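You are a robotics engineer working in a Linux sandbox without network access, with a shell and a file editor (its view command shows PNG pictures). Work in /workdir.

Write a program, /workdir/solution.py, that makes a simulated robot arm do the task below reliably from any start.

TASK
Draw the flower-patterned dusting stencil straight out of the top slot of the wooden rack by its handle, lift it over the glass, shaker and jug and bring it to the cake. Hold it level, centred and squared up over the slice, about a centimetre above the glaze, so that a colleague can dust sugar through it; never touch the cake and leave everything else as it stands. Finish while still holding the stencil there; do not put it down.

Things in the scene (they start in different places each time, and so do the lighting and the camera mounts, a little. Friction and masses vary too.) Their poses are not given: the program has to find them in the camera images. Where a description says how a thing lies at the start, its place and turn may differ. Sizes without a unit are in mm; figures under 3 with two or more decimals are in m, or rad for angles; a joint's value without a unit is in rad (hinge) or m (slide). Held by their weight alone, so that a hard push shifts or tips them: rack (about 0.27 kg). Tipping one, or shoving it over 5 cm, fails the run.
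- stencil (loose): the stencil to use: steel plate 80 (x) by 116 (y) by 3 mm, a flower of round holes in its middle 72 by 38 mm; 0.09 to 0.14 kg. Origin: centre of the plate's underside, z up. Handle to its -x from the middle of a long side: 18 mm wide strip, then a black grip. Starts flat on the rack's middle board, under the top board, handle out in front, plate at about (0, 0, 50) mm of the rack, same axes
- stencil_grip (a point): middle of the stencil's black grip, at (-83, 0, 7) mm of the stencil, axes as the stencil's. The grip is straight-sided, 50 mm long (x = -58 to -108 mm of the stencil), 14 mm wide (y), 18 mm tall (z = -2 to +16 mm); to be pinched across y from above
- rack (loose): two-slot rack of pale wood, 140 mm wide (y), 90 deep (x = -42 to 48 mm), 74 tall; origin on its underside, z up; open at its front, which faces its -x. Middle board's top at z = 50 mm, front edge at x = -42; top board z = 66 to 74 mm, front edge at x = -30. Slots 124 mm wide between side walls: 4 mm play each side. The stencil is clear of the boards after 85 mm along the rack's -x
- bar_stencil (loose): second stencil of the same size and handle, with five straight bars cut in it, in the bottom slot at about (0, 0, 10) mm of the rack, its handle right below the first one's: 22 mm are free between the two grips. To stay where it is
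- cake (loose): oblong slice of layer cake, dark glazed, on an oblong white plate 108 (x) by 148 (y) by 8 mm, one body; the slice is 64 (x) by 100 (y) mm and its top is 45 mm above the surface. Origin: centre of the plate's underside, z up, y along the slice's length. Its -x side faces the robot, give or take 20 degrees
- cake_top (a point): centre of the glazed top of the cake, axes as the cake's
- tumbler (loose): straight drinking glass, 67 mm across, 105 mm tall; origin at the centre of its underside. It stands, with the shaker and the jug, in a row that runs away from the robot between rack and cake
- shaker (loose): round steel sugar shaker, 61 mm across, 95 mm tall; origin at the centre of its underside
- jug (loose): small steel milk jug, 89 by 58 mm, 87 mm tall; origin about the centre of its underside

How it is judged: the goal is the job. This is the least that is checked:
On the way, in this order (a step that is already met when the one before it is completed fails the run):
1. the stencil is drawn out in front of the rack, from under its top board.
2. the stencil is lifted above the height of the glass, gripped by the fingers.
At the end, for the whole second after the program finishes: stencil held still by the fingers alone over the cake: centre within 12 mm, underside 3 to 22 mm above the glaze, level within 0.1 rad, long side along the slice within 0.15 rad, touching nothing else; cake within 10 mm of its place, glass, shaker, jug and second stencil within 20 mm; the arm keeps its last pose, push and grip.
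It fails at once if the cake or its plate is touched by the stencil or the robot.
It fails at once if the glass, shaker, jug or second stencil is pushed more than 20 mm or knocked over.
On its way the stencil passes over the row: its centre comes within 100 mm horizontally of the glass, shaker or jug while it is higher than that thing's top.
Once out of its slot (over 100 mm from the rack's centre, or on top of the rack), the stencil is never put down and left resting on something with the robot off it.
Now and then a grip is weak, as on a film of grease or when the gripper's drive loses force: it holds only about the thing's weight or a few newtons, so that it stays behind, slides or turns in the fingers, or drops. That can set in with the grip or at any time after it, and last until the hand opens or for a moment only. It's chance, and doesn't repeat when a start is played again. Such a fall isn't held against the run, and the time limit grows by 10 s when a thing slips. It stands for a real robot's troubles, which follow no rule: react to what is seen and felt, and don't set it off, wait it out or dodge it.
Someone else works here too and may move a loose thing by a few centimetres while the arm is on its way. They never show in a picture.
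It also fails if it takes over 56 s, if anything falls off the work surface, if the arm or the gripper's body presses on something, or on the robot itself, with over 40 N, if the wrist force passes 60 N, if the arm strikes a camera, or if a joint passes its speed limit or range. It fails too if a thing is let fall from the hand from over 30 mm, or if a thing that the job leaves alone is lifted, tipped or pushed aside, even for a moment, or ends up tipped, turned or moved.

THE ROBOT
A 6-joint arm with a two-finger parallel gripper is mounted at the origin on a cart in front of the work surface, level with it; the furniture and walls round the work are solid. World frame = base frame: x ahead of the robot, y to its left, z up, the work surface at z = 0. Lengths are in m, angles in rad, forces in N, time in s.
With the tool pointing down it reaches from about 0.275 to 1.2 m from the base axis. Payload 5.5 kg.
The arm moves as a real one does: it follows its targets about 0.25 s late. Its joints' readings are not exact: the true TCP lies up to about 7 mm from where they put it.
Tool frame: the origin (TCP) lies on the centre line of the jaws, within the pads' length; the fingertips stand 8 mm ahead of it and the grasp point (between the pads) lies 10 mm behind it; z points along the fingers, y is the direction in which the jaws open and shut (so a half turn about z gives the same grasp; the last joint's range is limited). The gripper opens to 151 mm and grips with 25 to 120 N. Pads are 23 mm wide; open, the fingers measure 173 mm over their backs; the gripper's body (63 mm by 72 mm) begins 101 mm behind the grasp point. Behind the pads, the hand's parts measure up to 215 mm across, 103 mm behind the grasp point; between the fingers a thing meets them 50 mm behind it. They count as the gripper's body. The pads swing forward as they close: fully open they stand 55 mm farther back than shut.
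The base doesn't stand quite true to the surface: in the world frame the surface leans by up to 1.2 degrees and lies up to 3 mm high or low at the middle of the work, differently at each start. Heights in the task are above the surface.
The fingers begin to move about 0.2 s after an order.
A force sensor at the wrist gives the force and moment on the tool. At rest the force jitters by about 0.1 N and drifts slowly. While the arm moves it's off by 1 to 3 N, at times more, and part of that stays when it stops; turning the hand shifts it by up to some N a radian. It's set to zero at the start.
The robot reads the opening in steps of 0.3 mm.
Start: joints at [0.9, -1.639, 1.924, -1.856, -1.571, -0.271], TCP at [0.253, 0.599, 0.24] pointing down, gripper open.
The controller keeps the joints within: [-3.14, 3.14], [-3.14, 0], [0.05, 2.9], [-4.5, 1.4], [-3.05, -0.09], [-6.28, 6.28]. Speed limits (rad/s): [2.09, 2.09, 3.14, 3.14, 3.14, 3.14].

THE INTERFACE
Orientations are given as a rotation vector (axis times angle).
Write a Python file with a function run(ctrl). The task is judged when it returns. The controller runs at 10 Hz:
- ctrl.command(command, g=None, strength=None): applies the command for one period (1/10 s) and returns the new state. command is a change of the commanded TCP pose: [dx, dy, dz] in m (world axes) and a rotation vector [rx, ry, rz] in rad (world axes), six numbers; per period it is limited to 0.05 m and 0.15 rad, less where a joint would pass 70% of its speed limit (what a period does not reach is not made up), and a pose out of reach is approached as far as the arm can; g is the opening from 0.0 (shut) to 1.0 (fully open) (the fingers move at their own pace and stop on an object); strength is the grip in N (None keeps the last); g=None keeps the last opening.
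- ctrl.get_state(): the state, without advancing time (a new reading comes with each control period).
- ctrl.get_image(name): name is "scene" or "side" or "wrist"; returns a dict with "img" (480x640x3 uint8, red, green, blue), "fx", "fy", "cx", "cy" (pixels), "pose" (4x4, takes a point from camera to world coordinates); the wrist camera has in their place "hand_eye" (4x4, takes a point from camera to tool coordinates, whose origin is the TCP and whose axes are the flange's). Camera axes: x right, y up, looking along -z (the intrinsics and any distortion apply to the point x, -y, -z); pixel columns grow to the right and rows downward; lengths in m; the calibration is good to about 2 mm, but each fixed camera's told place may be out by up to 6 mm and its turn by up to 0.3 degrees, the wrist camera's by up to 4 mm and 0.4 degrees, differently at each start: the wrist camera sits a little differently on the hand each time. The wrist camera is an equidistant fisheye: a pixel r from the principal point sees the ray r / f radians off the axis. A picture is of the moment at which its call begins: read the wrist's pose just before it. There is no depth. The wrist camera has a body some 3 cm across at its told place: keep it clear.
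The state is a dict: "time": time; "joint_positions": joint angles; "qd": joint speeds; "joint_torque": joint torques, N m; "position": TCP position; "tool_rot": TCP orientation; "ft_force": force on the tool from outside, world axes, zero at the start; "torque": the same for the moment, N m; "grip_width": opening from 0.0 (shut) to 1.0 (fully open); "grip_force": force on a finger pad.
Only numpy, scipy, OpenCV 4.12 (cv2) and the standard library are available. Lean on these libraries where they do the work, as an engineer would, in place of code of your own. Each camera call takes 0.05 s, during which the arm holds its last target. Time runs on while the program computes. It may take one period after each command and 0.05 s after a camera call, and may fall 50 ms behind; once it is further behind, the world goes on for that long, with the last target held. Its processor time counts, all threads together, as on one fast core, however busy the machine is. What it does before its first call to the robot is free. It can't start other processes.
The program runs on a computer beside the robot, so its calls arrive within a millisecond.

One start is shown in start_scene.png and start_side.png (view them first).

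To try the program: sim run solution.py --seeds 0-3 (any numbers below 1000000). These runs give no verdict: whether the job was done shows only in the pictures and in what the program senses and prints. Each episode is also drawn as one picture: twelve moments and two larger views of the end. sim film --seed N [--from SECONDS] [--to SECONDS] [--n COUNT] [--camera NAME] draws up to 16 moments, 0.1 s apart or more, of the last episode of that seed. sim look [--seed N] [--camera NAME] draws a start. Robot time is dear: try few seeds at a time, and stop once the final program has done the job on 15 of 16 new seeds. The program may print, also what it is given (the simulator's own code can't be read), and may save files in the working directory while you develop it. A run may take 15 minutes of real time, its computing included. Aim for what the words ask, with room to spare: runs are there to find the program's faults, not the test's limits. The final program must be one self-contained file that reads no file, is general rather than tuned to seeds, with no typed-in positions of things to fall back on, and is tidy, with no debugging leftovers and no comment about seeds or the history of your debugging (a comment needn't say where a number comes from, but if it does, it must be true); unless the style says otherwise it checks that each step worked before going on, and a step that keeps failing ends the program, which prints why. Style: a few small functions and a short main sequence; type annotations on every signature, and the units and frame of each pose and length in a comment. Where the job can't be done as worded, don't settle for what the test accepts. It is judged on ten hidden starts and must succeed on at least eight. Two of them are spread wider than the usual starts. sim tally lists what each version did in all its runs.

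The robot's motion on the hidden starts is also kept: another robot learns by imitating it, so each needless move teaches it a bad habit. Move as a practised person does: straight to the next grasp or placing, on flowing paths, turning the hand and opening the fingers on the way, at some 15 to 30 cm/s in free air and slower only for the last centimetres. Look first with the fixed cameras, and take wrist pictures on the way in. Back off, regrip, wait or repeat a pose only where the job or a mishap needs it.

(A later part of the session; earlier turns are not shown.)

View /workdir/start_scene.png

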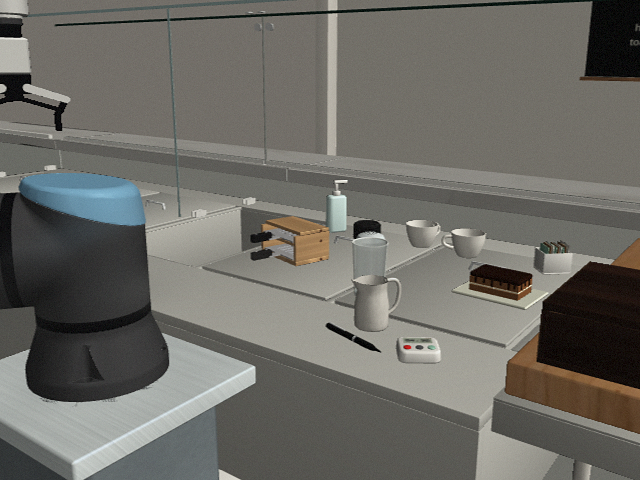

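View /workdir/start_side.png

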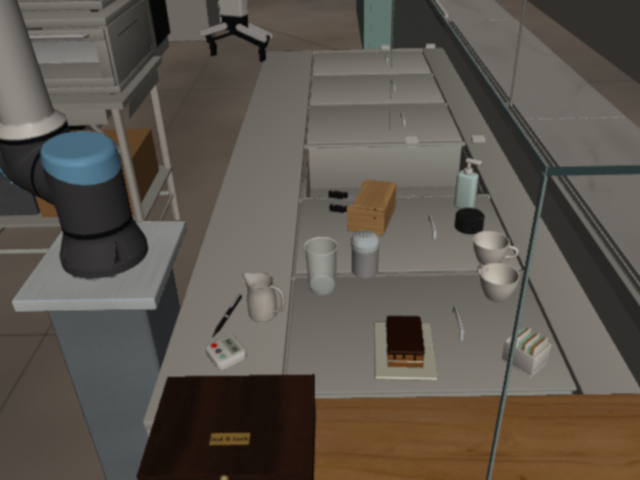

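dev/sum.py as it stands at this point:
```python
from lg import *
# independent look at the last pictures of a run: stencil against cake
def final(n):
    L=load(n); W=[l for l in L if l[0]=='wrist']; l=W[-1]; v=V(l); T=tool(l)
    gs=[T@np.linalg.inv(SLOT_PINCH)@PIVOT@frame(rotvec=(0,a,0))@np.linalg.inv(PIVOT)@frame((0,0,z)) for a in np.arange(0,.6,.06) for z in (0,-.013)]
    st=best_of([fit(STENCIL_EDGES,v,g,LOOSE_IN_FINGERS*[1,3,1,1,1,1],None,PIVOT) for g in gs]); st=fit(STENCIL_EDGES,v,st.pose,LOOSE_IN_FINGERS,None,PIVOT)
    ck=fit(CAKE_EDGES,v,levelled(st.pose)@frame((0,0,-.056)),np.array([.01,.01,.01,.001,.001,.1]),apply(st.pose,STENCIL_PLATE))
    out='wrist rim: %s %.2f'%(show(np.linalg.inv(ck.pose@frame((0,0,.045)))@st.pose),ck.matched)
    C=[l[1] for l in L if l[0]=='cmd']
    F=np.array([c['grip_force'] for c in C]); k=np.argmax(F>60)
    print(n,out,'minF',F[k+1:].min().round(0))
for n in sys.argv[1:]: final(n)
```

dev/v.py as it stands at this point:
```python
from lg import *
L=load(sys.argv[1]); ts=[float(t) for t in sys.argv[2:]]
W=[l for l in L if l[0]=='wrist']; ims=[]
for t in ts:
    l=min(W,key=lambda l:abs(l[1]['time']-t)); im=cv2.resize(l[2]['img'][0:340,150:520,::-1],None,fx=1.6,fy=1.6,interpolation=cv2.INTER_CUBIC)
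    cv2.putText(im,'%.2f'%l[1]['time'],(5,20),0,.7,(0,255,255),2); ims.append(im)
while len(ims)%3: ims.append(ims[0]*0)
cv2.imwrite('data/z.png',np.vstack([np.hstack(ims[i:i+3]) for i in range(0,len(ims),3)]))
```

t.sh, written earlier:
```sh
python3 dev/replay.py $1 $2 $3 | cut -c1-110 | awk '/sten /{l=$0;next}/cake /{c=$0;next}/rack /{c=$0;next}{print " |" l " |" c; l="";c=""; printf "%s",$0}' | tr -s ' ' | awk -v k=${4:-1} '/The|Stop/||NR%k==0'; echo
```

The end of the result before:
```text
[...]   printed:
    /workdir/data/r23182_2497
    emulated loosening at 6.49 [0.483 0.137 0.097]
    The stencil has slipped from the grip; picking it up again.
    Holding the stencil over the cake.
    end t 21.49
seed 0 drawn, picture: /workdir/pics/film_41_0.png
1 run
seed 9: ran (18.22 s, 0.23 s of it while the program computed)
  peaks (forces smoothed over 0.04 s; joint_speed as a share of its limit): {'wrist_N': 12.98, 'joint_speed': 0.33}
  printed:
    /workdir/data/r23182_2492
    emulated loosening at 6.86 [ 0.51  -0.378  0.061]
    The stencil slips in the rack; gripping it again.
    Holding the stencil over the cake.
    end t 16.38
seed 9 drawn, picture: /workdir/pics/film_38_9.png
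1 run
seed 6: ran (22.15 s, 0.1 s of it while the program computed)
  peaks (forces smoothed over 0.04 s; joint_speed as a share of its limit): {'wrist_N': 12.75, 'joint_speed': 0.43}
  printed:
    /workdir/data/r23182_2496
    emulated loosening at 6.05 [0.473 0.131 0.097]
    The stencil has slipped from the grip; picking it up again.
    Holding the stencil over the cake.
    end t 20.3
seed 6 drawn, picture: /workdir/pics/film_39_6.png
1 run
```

```bash
cd /workdir; sh dev/t.sh data/r23182_2493 8 17 2 | cut -d'|' -f1,2;  sh dev/t.sh data/r23182_2497 6.4 17 2| cut -d'|' -f1,2; python3 dev/sum.py data/r23182_249{2,3,6,7}; sim film --seed 0 --from 6.4 --to 17 --n 16 --camera side
```

```text
8.13 [ 464.4 -277. 138.3 0.1 0.1 -1.2] 7.0 105 [-0.96 -3.33 -1.16] | sten [ 542.4 -279. 139.6 0.1 -1.2 -1.1] 1.0 0.98 
8.43 [ 467.9 -216.2 152.4 0.1 0.8 -7.9] 12.9 22 [ 0.17 -2.38 0.43] | sten [ 545.1 -227.2 153.4 0.1 -0.4 -7.7] 1.0 0.96 
8.73 [ 469.9 -160.8 155.2 0. 1.2 -11.5] 14.0 14 [ 0.26 1.13 -3.03] | sten [ 517.5 -171.1 101.8 -0. 52.6 -11.5] 1.0 0.64 
9.03 [ 470. -151.5 181.4 -0. 1.3 -12.1] 10.3 102 [ 1.03 0.98 -2.54] | sten [ 515.5 -162. 126.3 -0.2 54.7 -12.3] 1.0 0.61 
9.33 [ 470.2 -150.7 223.1 -0. 1.2 -12.2] 10.3 102 [-0.73 -1.33 -1.37] | sten [ 515.7 -161.2 168.1 -0.1 54.7 -12.3] 1.0 0.62 
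9.63 [ 469.6 -150.2 245.2 -0. 1.2 -12.3] 10.3 102 [ 0.41 -0.76 -0.98] | sten [ 515.1 -160.8 190.3 -0.2 54.7 -12.4] 1.0 0.62 
9.93 [ 451.6 -137.6 249.6 -1.1 -0. -16.3] 10.3 102 [ 0.29 -2.14 -0.57] | sten [ 497.2 -152.6 195.6 -1.9 53.4 -17.7] 1.0 0.61 
10.23 [ 412.5 -110. 250.7 -3.2 -3.4 -25.7] 10.3 102 [ 0.58 -2.52 -1.43] | sten [ 456.8 -135.4 199.8 -5. 49.9 -29.7] 1.0 0.6 
10.53 [374.8 -83.5 250.4 -4.9 -7.6 -36.4] 10.3 102 [-0.23 -0.31 -1. ] | sten [ 415.6 -120.1 203.6 -7. 45.6 -42. ] 1.0 0.6 
10.83 [349.6 -66.2 249.7 -5.7 -12.1 -47.4] 10.3 102 [-1.61 0.86 -1.59] | sten [ 384.5 -113. 207.5 -7.5 41.1 -53.5] 1.0 0.56 
11.13 [341. -60.8 249.4 -5.6 -16.7 -58.5] 10.3 102 [ 0.08 -0.25 -2.08] | sten [ 367.9 -116.2 211.8 -6.8 36.4 -64.2] 1.0 0.58 
11.43 [339.6 -60.1 249.3 -4.6 -21.2 -69.9] 10.3 102 [-0.27 -0.16 -1.34] | sten [ 356.9 -122. 216.6 -5.2 32.1 -74.3] 1.0 0.59 
11.73 [339.6 -60. 249.4 -2.9 -25. -80.1] 10.3 102 [ 0.01 -0.06 -2.11] | sten [ 347.6 -125.7 220.8 -3. 28.4 -82.8] 1.0 0.58 
12.03 [339.9 -60. 249.2 -1.1 -27.4 -87.5] 10.3 102 [ 0.15 -0.36 -0.83] | 
12.33 [340.5 -60. 223.5 -0.2 -28.4 -91. ] 12.9 35 [-0.06 -0.93 -0.17] | 
12.63 [340.4 -60. 181.2 -0.1 -28.6 -91.6] 12.9 35 [ 0.43 -0.75 -1.59] | 
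12.93 [340. -59.6 157.5 -0. -28.6 -91.7] 12.9 35 [ 0.32 -0.31 -2.23] | 
13.23 [340.4 -46.6 152.2 -0. -28.6 -91.7] 12.9 35 [-0.81 -1.52 -1.46] | 
13.53 [341.1 -25.8 148. -0. -28.6 -91.7] 12.9 35 [-0.82 -0.96 -2.6 ] | 
13.83 [341.8 -3.7 141.1 -0. -28.6 -91.7] 12.9 35 [ 0.51 -0.87 -0.98] | 
14.13 [342.5 17.9 131. -0. -28.6 -91.7] 12.9 35 [-1.47 0.03 -1.18] | 
14.43 [343. 38.1 118.1 -0. -28.6 -91.7] 12.9 35 [ 0.29 0.03 -1.23] | 
14.73 [343.5 55.6 102.6 -0. -28.6 -91.7] 12.9 35 [-0.72 0.12 -0.52] | 
15.03 [343.7 69.3 84.7 -0. -27.5 -91.7] 12.9 35 [-0.84 -0.67 -2.2 ] | 
15.33 [343.5 79.4 65. -0.1 -22.6 -91.7] 12.9 35 [-0.12 0.2 -1.88] | 
15.63 [343.8 85.8 44.6 -0.2 -15.8 -91.7] 12.9 39 [1.08 1. 5.89] | 
15.93 [343.6 88.8 26.1 -0.2 -8.2 -91.7] 12.9 40 [-0.07 0. 4.26] | 
16.23 [344.1 89.5 19. -0.1 -2.4 -91.7] 12.9 40 [ 0.02 -0.41 4.78] | 
16.53 [344.6 89.7 18.1 0. -0.4 -91.7] 12.9 40 [-0.87 0.02 3.58] | 
The stencil has slipped from the grip; picking it up again. | 
16.98 [344.7 89.7 19. 0. -0. -91.7] 17.0 0 [-0.82 -0.38 -0.57] | 

6.44 [483.1 136.8 90.2 0.3 0. -19.5] 7.5 105 [-0.29 -0.35 -2.54] | sten [556.8 110.3 91.1 0.5 0.2 -19.3] 1.0 0.84 
6.74 [483.7 130.5 127.7 0.3 -0. -18.2] 13.4 15 [-0.26 0.63 -0.51] | sten [558. 105.8 129.7 0.5 0.1 -18. ] 1.0 0.93 
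7.04 [487.3 107.3 149.4 0.2 -0. -13.6] 14.0 1 [ 0.19 -1.35 -2.43] | sten [479.1 108.9 78.1 0.3 89. -13.5] 1.0 0.43 
7.34 [488.3 102.6 185.8 0.2 -0. -12.7] 14.0 1 [ 1.6 -1.1 -1.91] | sten [466.6 107.1 94.3 177.2 87.7 164.1] 1.0 0.69 
7.64 [488.6 102.1 234.8 0.2 -0.1 -12.6] 6.4 100 [ 0.02 -0.7 -1.63] | sten [510.1 97.3 145.5 0.5 65.8 -12.1] 1.0 0.64 
7.94 [488.3 102.1 264.6 0.2 -0.1 -12.6] 6.4 100 [ 0.07 -0.13 -0.59] | sten [510.4 97.2 172.8 1. 67.5 -11.5] 1.0 0.89 
8.24 [483.3 97.5 271.9 -0.1 -0.4 -13.8] 6.4 100 [ 1.43 0.33 -0.82] | sten [505.8 91.5 180.3 0.3 67.2 -13.5] 1.0 0.89 
8.54 [456. 71.1 273.1 -1.8 -2.8 -21. ] 6.4 100 [ 1.03 0.11 -1.85] | sten [480.1 58.5 182.6 -3.7 64.8 -24.3] 1.0 0.86 
8.84 [418.7 35.1 273.3 -3.7 -6.5 -31.4] 6.4 100 [-0.19 -0.01 -2.21] | sten [443.5 12.7 185. -7.1 60.9 -37.9] 1.0 0.86 
9.14 [382.2 0.1 273.1 -4.9 -10.8 -42.3] 6.4 100 [ 1.05 -0.92 -0.38] | sten [405.7 -32.3 187.6 -8.4 56.6 -50.1] 1.0 0.86 
9.44 [355.2 -25.3 272.7 -5.3 -15.2 -53.4] 6.4 100 [-0.54 -0.38 0.11] | sten [375.4 -67.2 190.7 -8.1 52.2 -61.1] 1.0 0.76 
9.74 [342.2 -37.4 272.4 -4.9 -19.6 -64.8] 6.4 100 [-0.02 -1.15 -1.22] | sten [357.1 -87.5 194.4 -6.5 48. -71.1] 1.0 0.67 
10.04 [339.8 -39.7 272.4 -3.5 -23.6 -75.8] 6.4 100 [-0.29 0.02 -1.61] | sten [348.2 -96.2 198.2 -4.2 44.2 -79.9] 1.0 0.65 
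10.34 [339.7 -39.9 272.6 -1.8 -26.5 -84.6] 6.4 100 [-0.13 -1.13 -1.46] | sten [ 342.5 -100.5 201.3 -1.8 41.4 -86.4] 1.0 0.65 
10.64 [340.2 -40. 264.5 -0.4 -28.1 -90. ] 12.0 30 [ 0.55 -2.47 0.62] | 
10.94 [340.6 -40. 222.7 -0.1 -28.6 -91.4] 12.6 21 [ 0.3 -1.59 -1.5 ] | 
11.24 [340.3 -40. 180.1 -0. -28.6 -91.6] 12.6 21 [-0.51 -0.39 -1.66] | 
11.54 [339.9 -39.6 160.5 -0. -28.6 -91.7] 12.6 21 [-0.06 -1.85 -1.91] | 
11.84 [340.4 -26.6 156.3 -0. -28.6 -91.7] 12.6 21 [-0.38 -1.96 -1.02] | 
12.14 [341.1 -5.8 152.2 -0. -28.6 -91.7] 12.6 21 [ 0.39 -1.44 -1.4 ] | 
12.44 [341.8 16.3 145.3 -0. -28.6 -91.7] 12.6 21 [-0.89 -0.52 -0.52] | 
12.74 [342.4 37.9 135.2 -0. -28.6 -91.7] 12.6 21 [-0.41 -1.31 -0.3 ] | 
13.04 [343. 58.1 122.3 -0. -28.6 -91.7] 12.6 21 [ 0.38 -1.54 -0.4 ] | 
13.34 [343.5 75.6 106.8 -0. -28.6 -91.7] 12.6 21 [-0.12 -1.12 -0.61] | 
13.64 [344. 89.3 89.2 0. -27.5 -91.7] 12.6 22 [-0.89 -0.19 1.76] | 
13.94 [343.7 99.3 69.4 -0.1 -22.6 -91.7] 12.6 21 [-1.46 -0.17 1.9 ] | 
14.24 [343.6 105.9 48.5 -0.2 -15.8 -91.7] 12.6 21 [-0.53 -0.26 1.77] | 
14.54 [343.3 108.8 30.1 -0.3 -8.2 -91.7] 12.6 21 [-0.28 -0.64 1.45] | 
14.84 [343.8 109.6 23. -0.2 -2.4 -91.7] 12.6 21 [-0.93 -0.86 1.14] | 
15.14 [344.3 109.8 22. -0. -0.4 -91.7] 12.6 21 [-1.22 -1.13 1.49] | 
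The stencil has slipped from the grip; picking it up again. | 
15.59 [344.5 109.9 23. 0. -0. -91.7] 13.1 18 [-0.45 -1.72 0.65] | 
15.89 [344.2 109.6 23.6 -0. 0. -91.7] 39.9 0 [ 0.21 -0.07 -1.39] | sten [341.3 17.1 6.9 0.6 1.6 -91.6] 1.0 0.98 
16.19 [343.9 99.2 35.3 0.3 0.9 -91.6] 39.9 0 [ 0.38 -1.3 0.33] | sten [341.2 17. 6.9 0.6 1.7 -91.6] 1.0 0.98 
16.49 [343.3 95.2 26.8 0.5 1.6 -91.6] 39.9 0 [ 0.1 -0.72 -0.45] | sten [341.2 16.8 7. 0.5 1.8 -91.6] 1.0 0.97 
16.79 [343.2 94.5 22.2 0.6 1.8 -91.6] 39.9 0 [-0.2 -0.78 -0.6 ] | 
Holding the stencil over the cake.

data/r23182_2492 wrist rim: [-0.1  0.3  8.   0.6  0.   0.2] 0.51 minF 0.0
data/r23182_2493 wrist rim: [-0.7 -0.1  9.5  0.6 -0.9  0.1] 0.46 minF 0.0
data/r23182_2496 wrist rim: [ 0.2  0.5  9.7 -0.1  0.3  0. ] 0.46 minF 0.0
data/r23182_2497 wrist rim: [-0.2  0.3  9.3  0.4 -0.4  0.2] 0.48 minF 0.0
picture: /workdir/pics/part_3_0.png
```

View /workdir/pics/part_3_0.png

```bash
cd /workdir; python3 dev/v.py data/r23182_2493 8.9 16.7 22; cp data/z.png data/z1.png; python3 dev/v.py data/r23182_2497 7.34 8.2 15.3;  python3 -c "
import cv2,numpy as np
cv2.imwrite('data/z.png',np.vstack([cv2.imread('data/z1.png'),cv2.imread('data/z.png')]))"; sh dev/t.sh data/r23182_2492 6.8 12 2
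```

View /workdir/data/z.png

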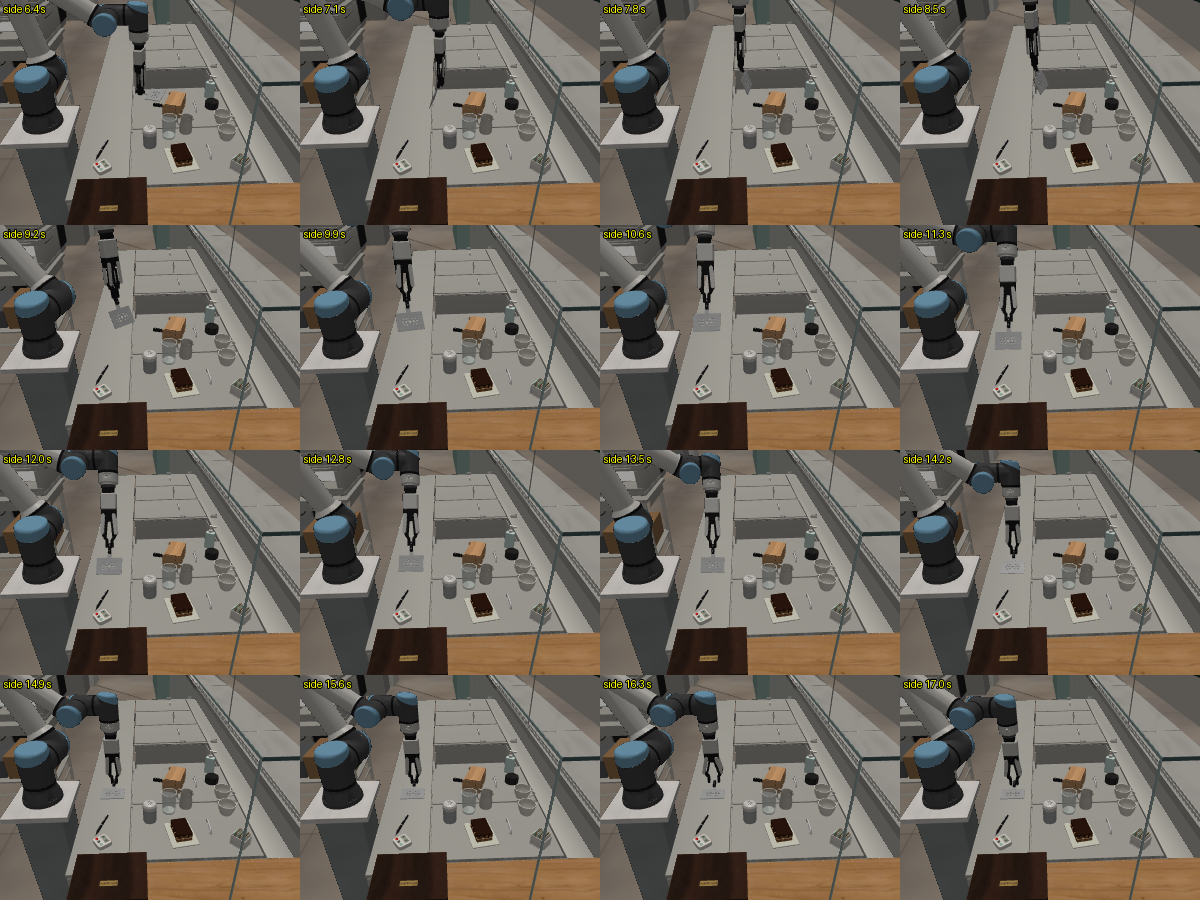

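```text
6.81 [ 513.7 -377.1 60.6 -0.4 0.1 10.7] 7.5 105 [ 0.22 -0.08 -1.1 ] | sten [ 590.4 -363. 61.6 -0.4 0.2 10.9] 0.36 0.34 |
7.11 [ 488.6 -382.3 61.6 -0.4 0.2 11. ] 14.0 15 [ 0.76 -0.74 -1.79] | sten [ 565.1 -367.6 63.1 -0.4 0.2 11.3] 0.7 0.67 |
The stencil slips in the rack; gripping it again. | |
7.26 [ 476.3 -384.9 61.7 -0.4 0.2 10.9] 20.1 0 [-1.9 -0.55 -0.84] | sten [ 554. -369.4 54.8 -0.4 5.9 11.4] 0.8 0.21 |
7.56 [ 482.9 -383.4 59.5 -0.4 0.1 10.1] 13.7 0 [-1.67 -0.29 -0.32] | sten [ 559. -370.6 63.5 -0.4 -1.5 10.3] 0.76 0.04 |
7.86 [ 506.5 -378.6 58.9 -0.4 0.1 9.9] 0.0 0 [ 0.68 -0.11 -2. ] | |
8.16 [ 516.8 -376.3 58.7 -0.4 0.1 9.8] 30.5 0 [-0.22 -0.36 -0.27] | sten [ 285.2 -335.1 5.2 -6.1 -1.5 -102.4] 1.0 0.33 |
8.46 [ 518.1 -375.9 66.9 -0.3 0.2 9.8] 39.9 0 [-0.59 -0.58 -2.97] | |
8.76 [ 518.8 -376.5 113.3 -0.4 0.1 9.8] 39.9 0 [-1. 0.42 -0.57] | |
9.06 [ 518.9 -376.6 163.5 -0.4 0.1 9.8] 39.9 0 [-0.8 -0.76 -1.38] | |
9.43 [ 518.2 -376.4 194.8 -0.4 0. 9.8] 39.9 0 [ 0.65 -0.5 0.42] | sten [ 484.4 -383.9 24.5 -0.5 -7.6 11. ] 1.0 0.86 |
9.72 [ 496.7 -380.8 182.4 -0.3 -3.2 10.3] 39.9 0 [ 0.4 -0.27 0.13] | sten [ 483.7 -384.2 23.9 -0.7 -7.5 11. ] 1.0 0.89 |
10.03 [ 454.8 -389.5 162.1 -0.5 -6.6 10.8] 39.9 0 [-0.5 0.07 -1.18] | sten [ 483.2 -384.4 24. -0.5 -7.4 11. ] 1.0 0.96 |
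10.32 [ 422.4 -396.7 131.4 -0.5 -7.3 11. ] 39.9 0 [ 0.7 -0.67 -0.01] | sten [ 483. -384.6 23.6 -0.6 -7.4 11. ] 1.0 0.96 |
10.62 [ 408.5 -399.5 81.2 -0.6 -7.4 11. ] 39.9 0 [-0.34 -0.54 -1.93] | sten [ 483. -384.6 23.5 -0.7 -7.4 11. ] 1.0 0.97 |
10.93 [ 405.9 -399.7 45.5 -0.6 -7.3 11. ] 39.9 0 [ 0.44 -0.74 -0.61] | sten [ 482.9 -384.7 23.7 -0.6 -7.4 11. ] 1.0 0.97 |
11.22 [ 405.5 -399.6 28.9 -0.6 -7.4 11. ] 39.9 0 [-0.14 -0.48 -0.82] | sten [ 482.9 -384.8 24. -0.7 -7.6 11. ] 1.0 0.97 |
11.53 [ 405.5 -399.7 26. -0.6 -7.5 11. ] 39.9 0 [-0.4 -0.77 0.13] | |
11.82 [ 405.5 -399.8 26.3 -0.7 -7.6 11. ] 10.3 41 [-4.16 2.28 13.07] | |
Holding the stencil over the cake.
```

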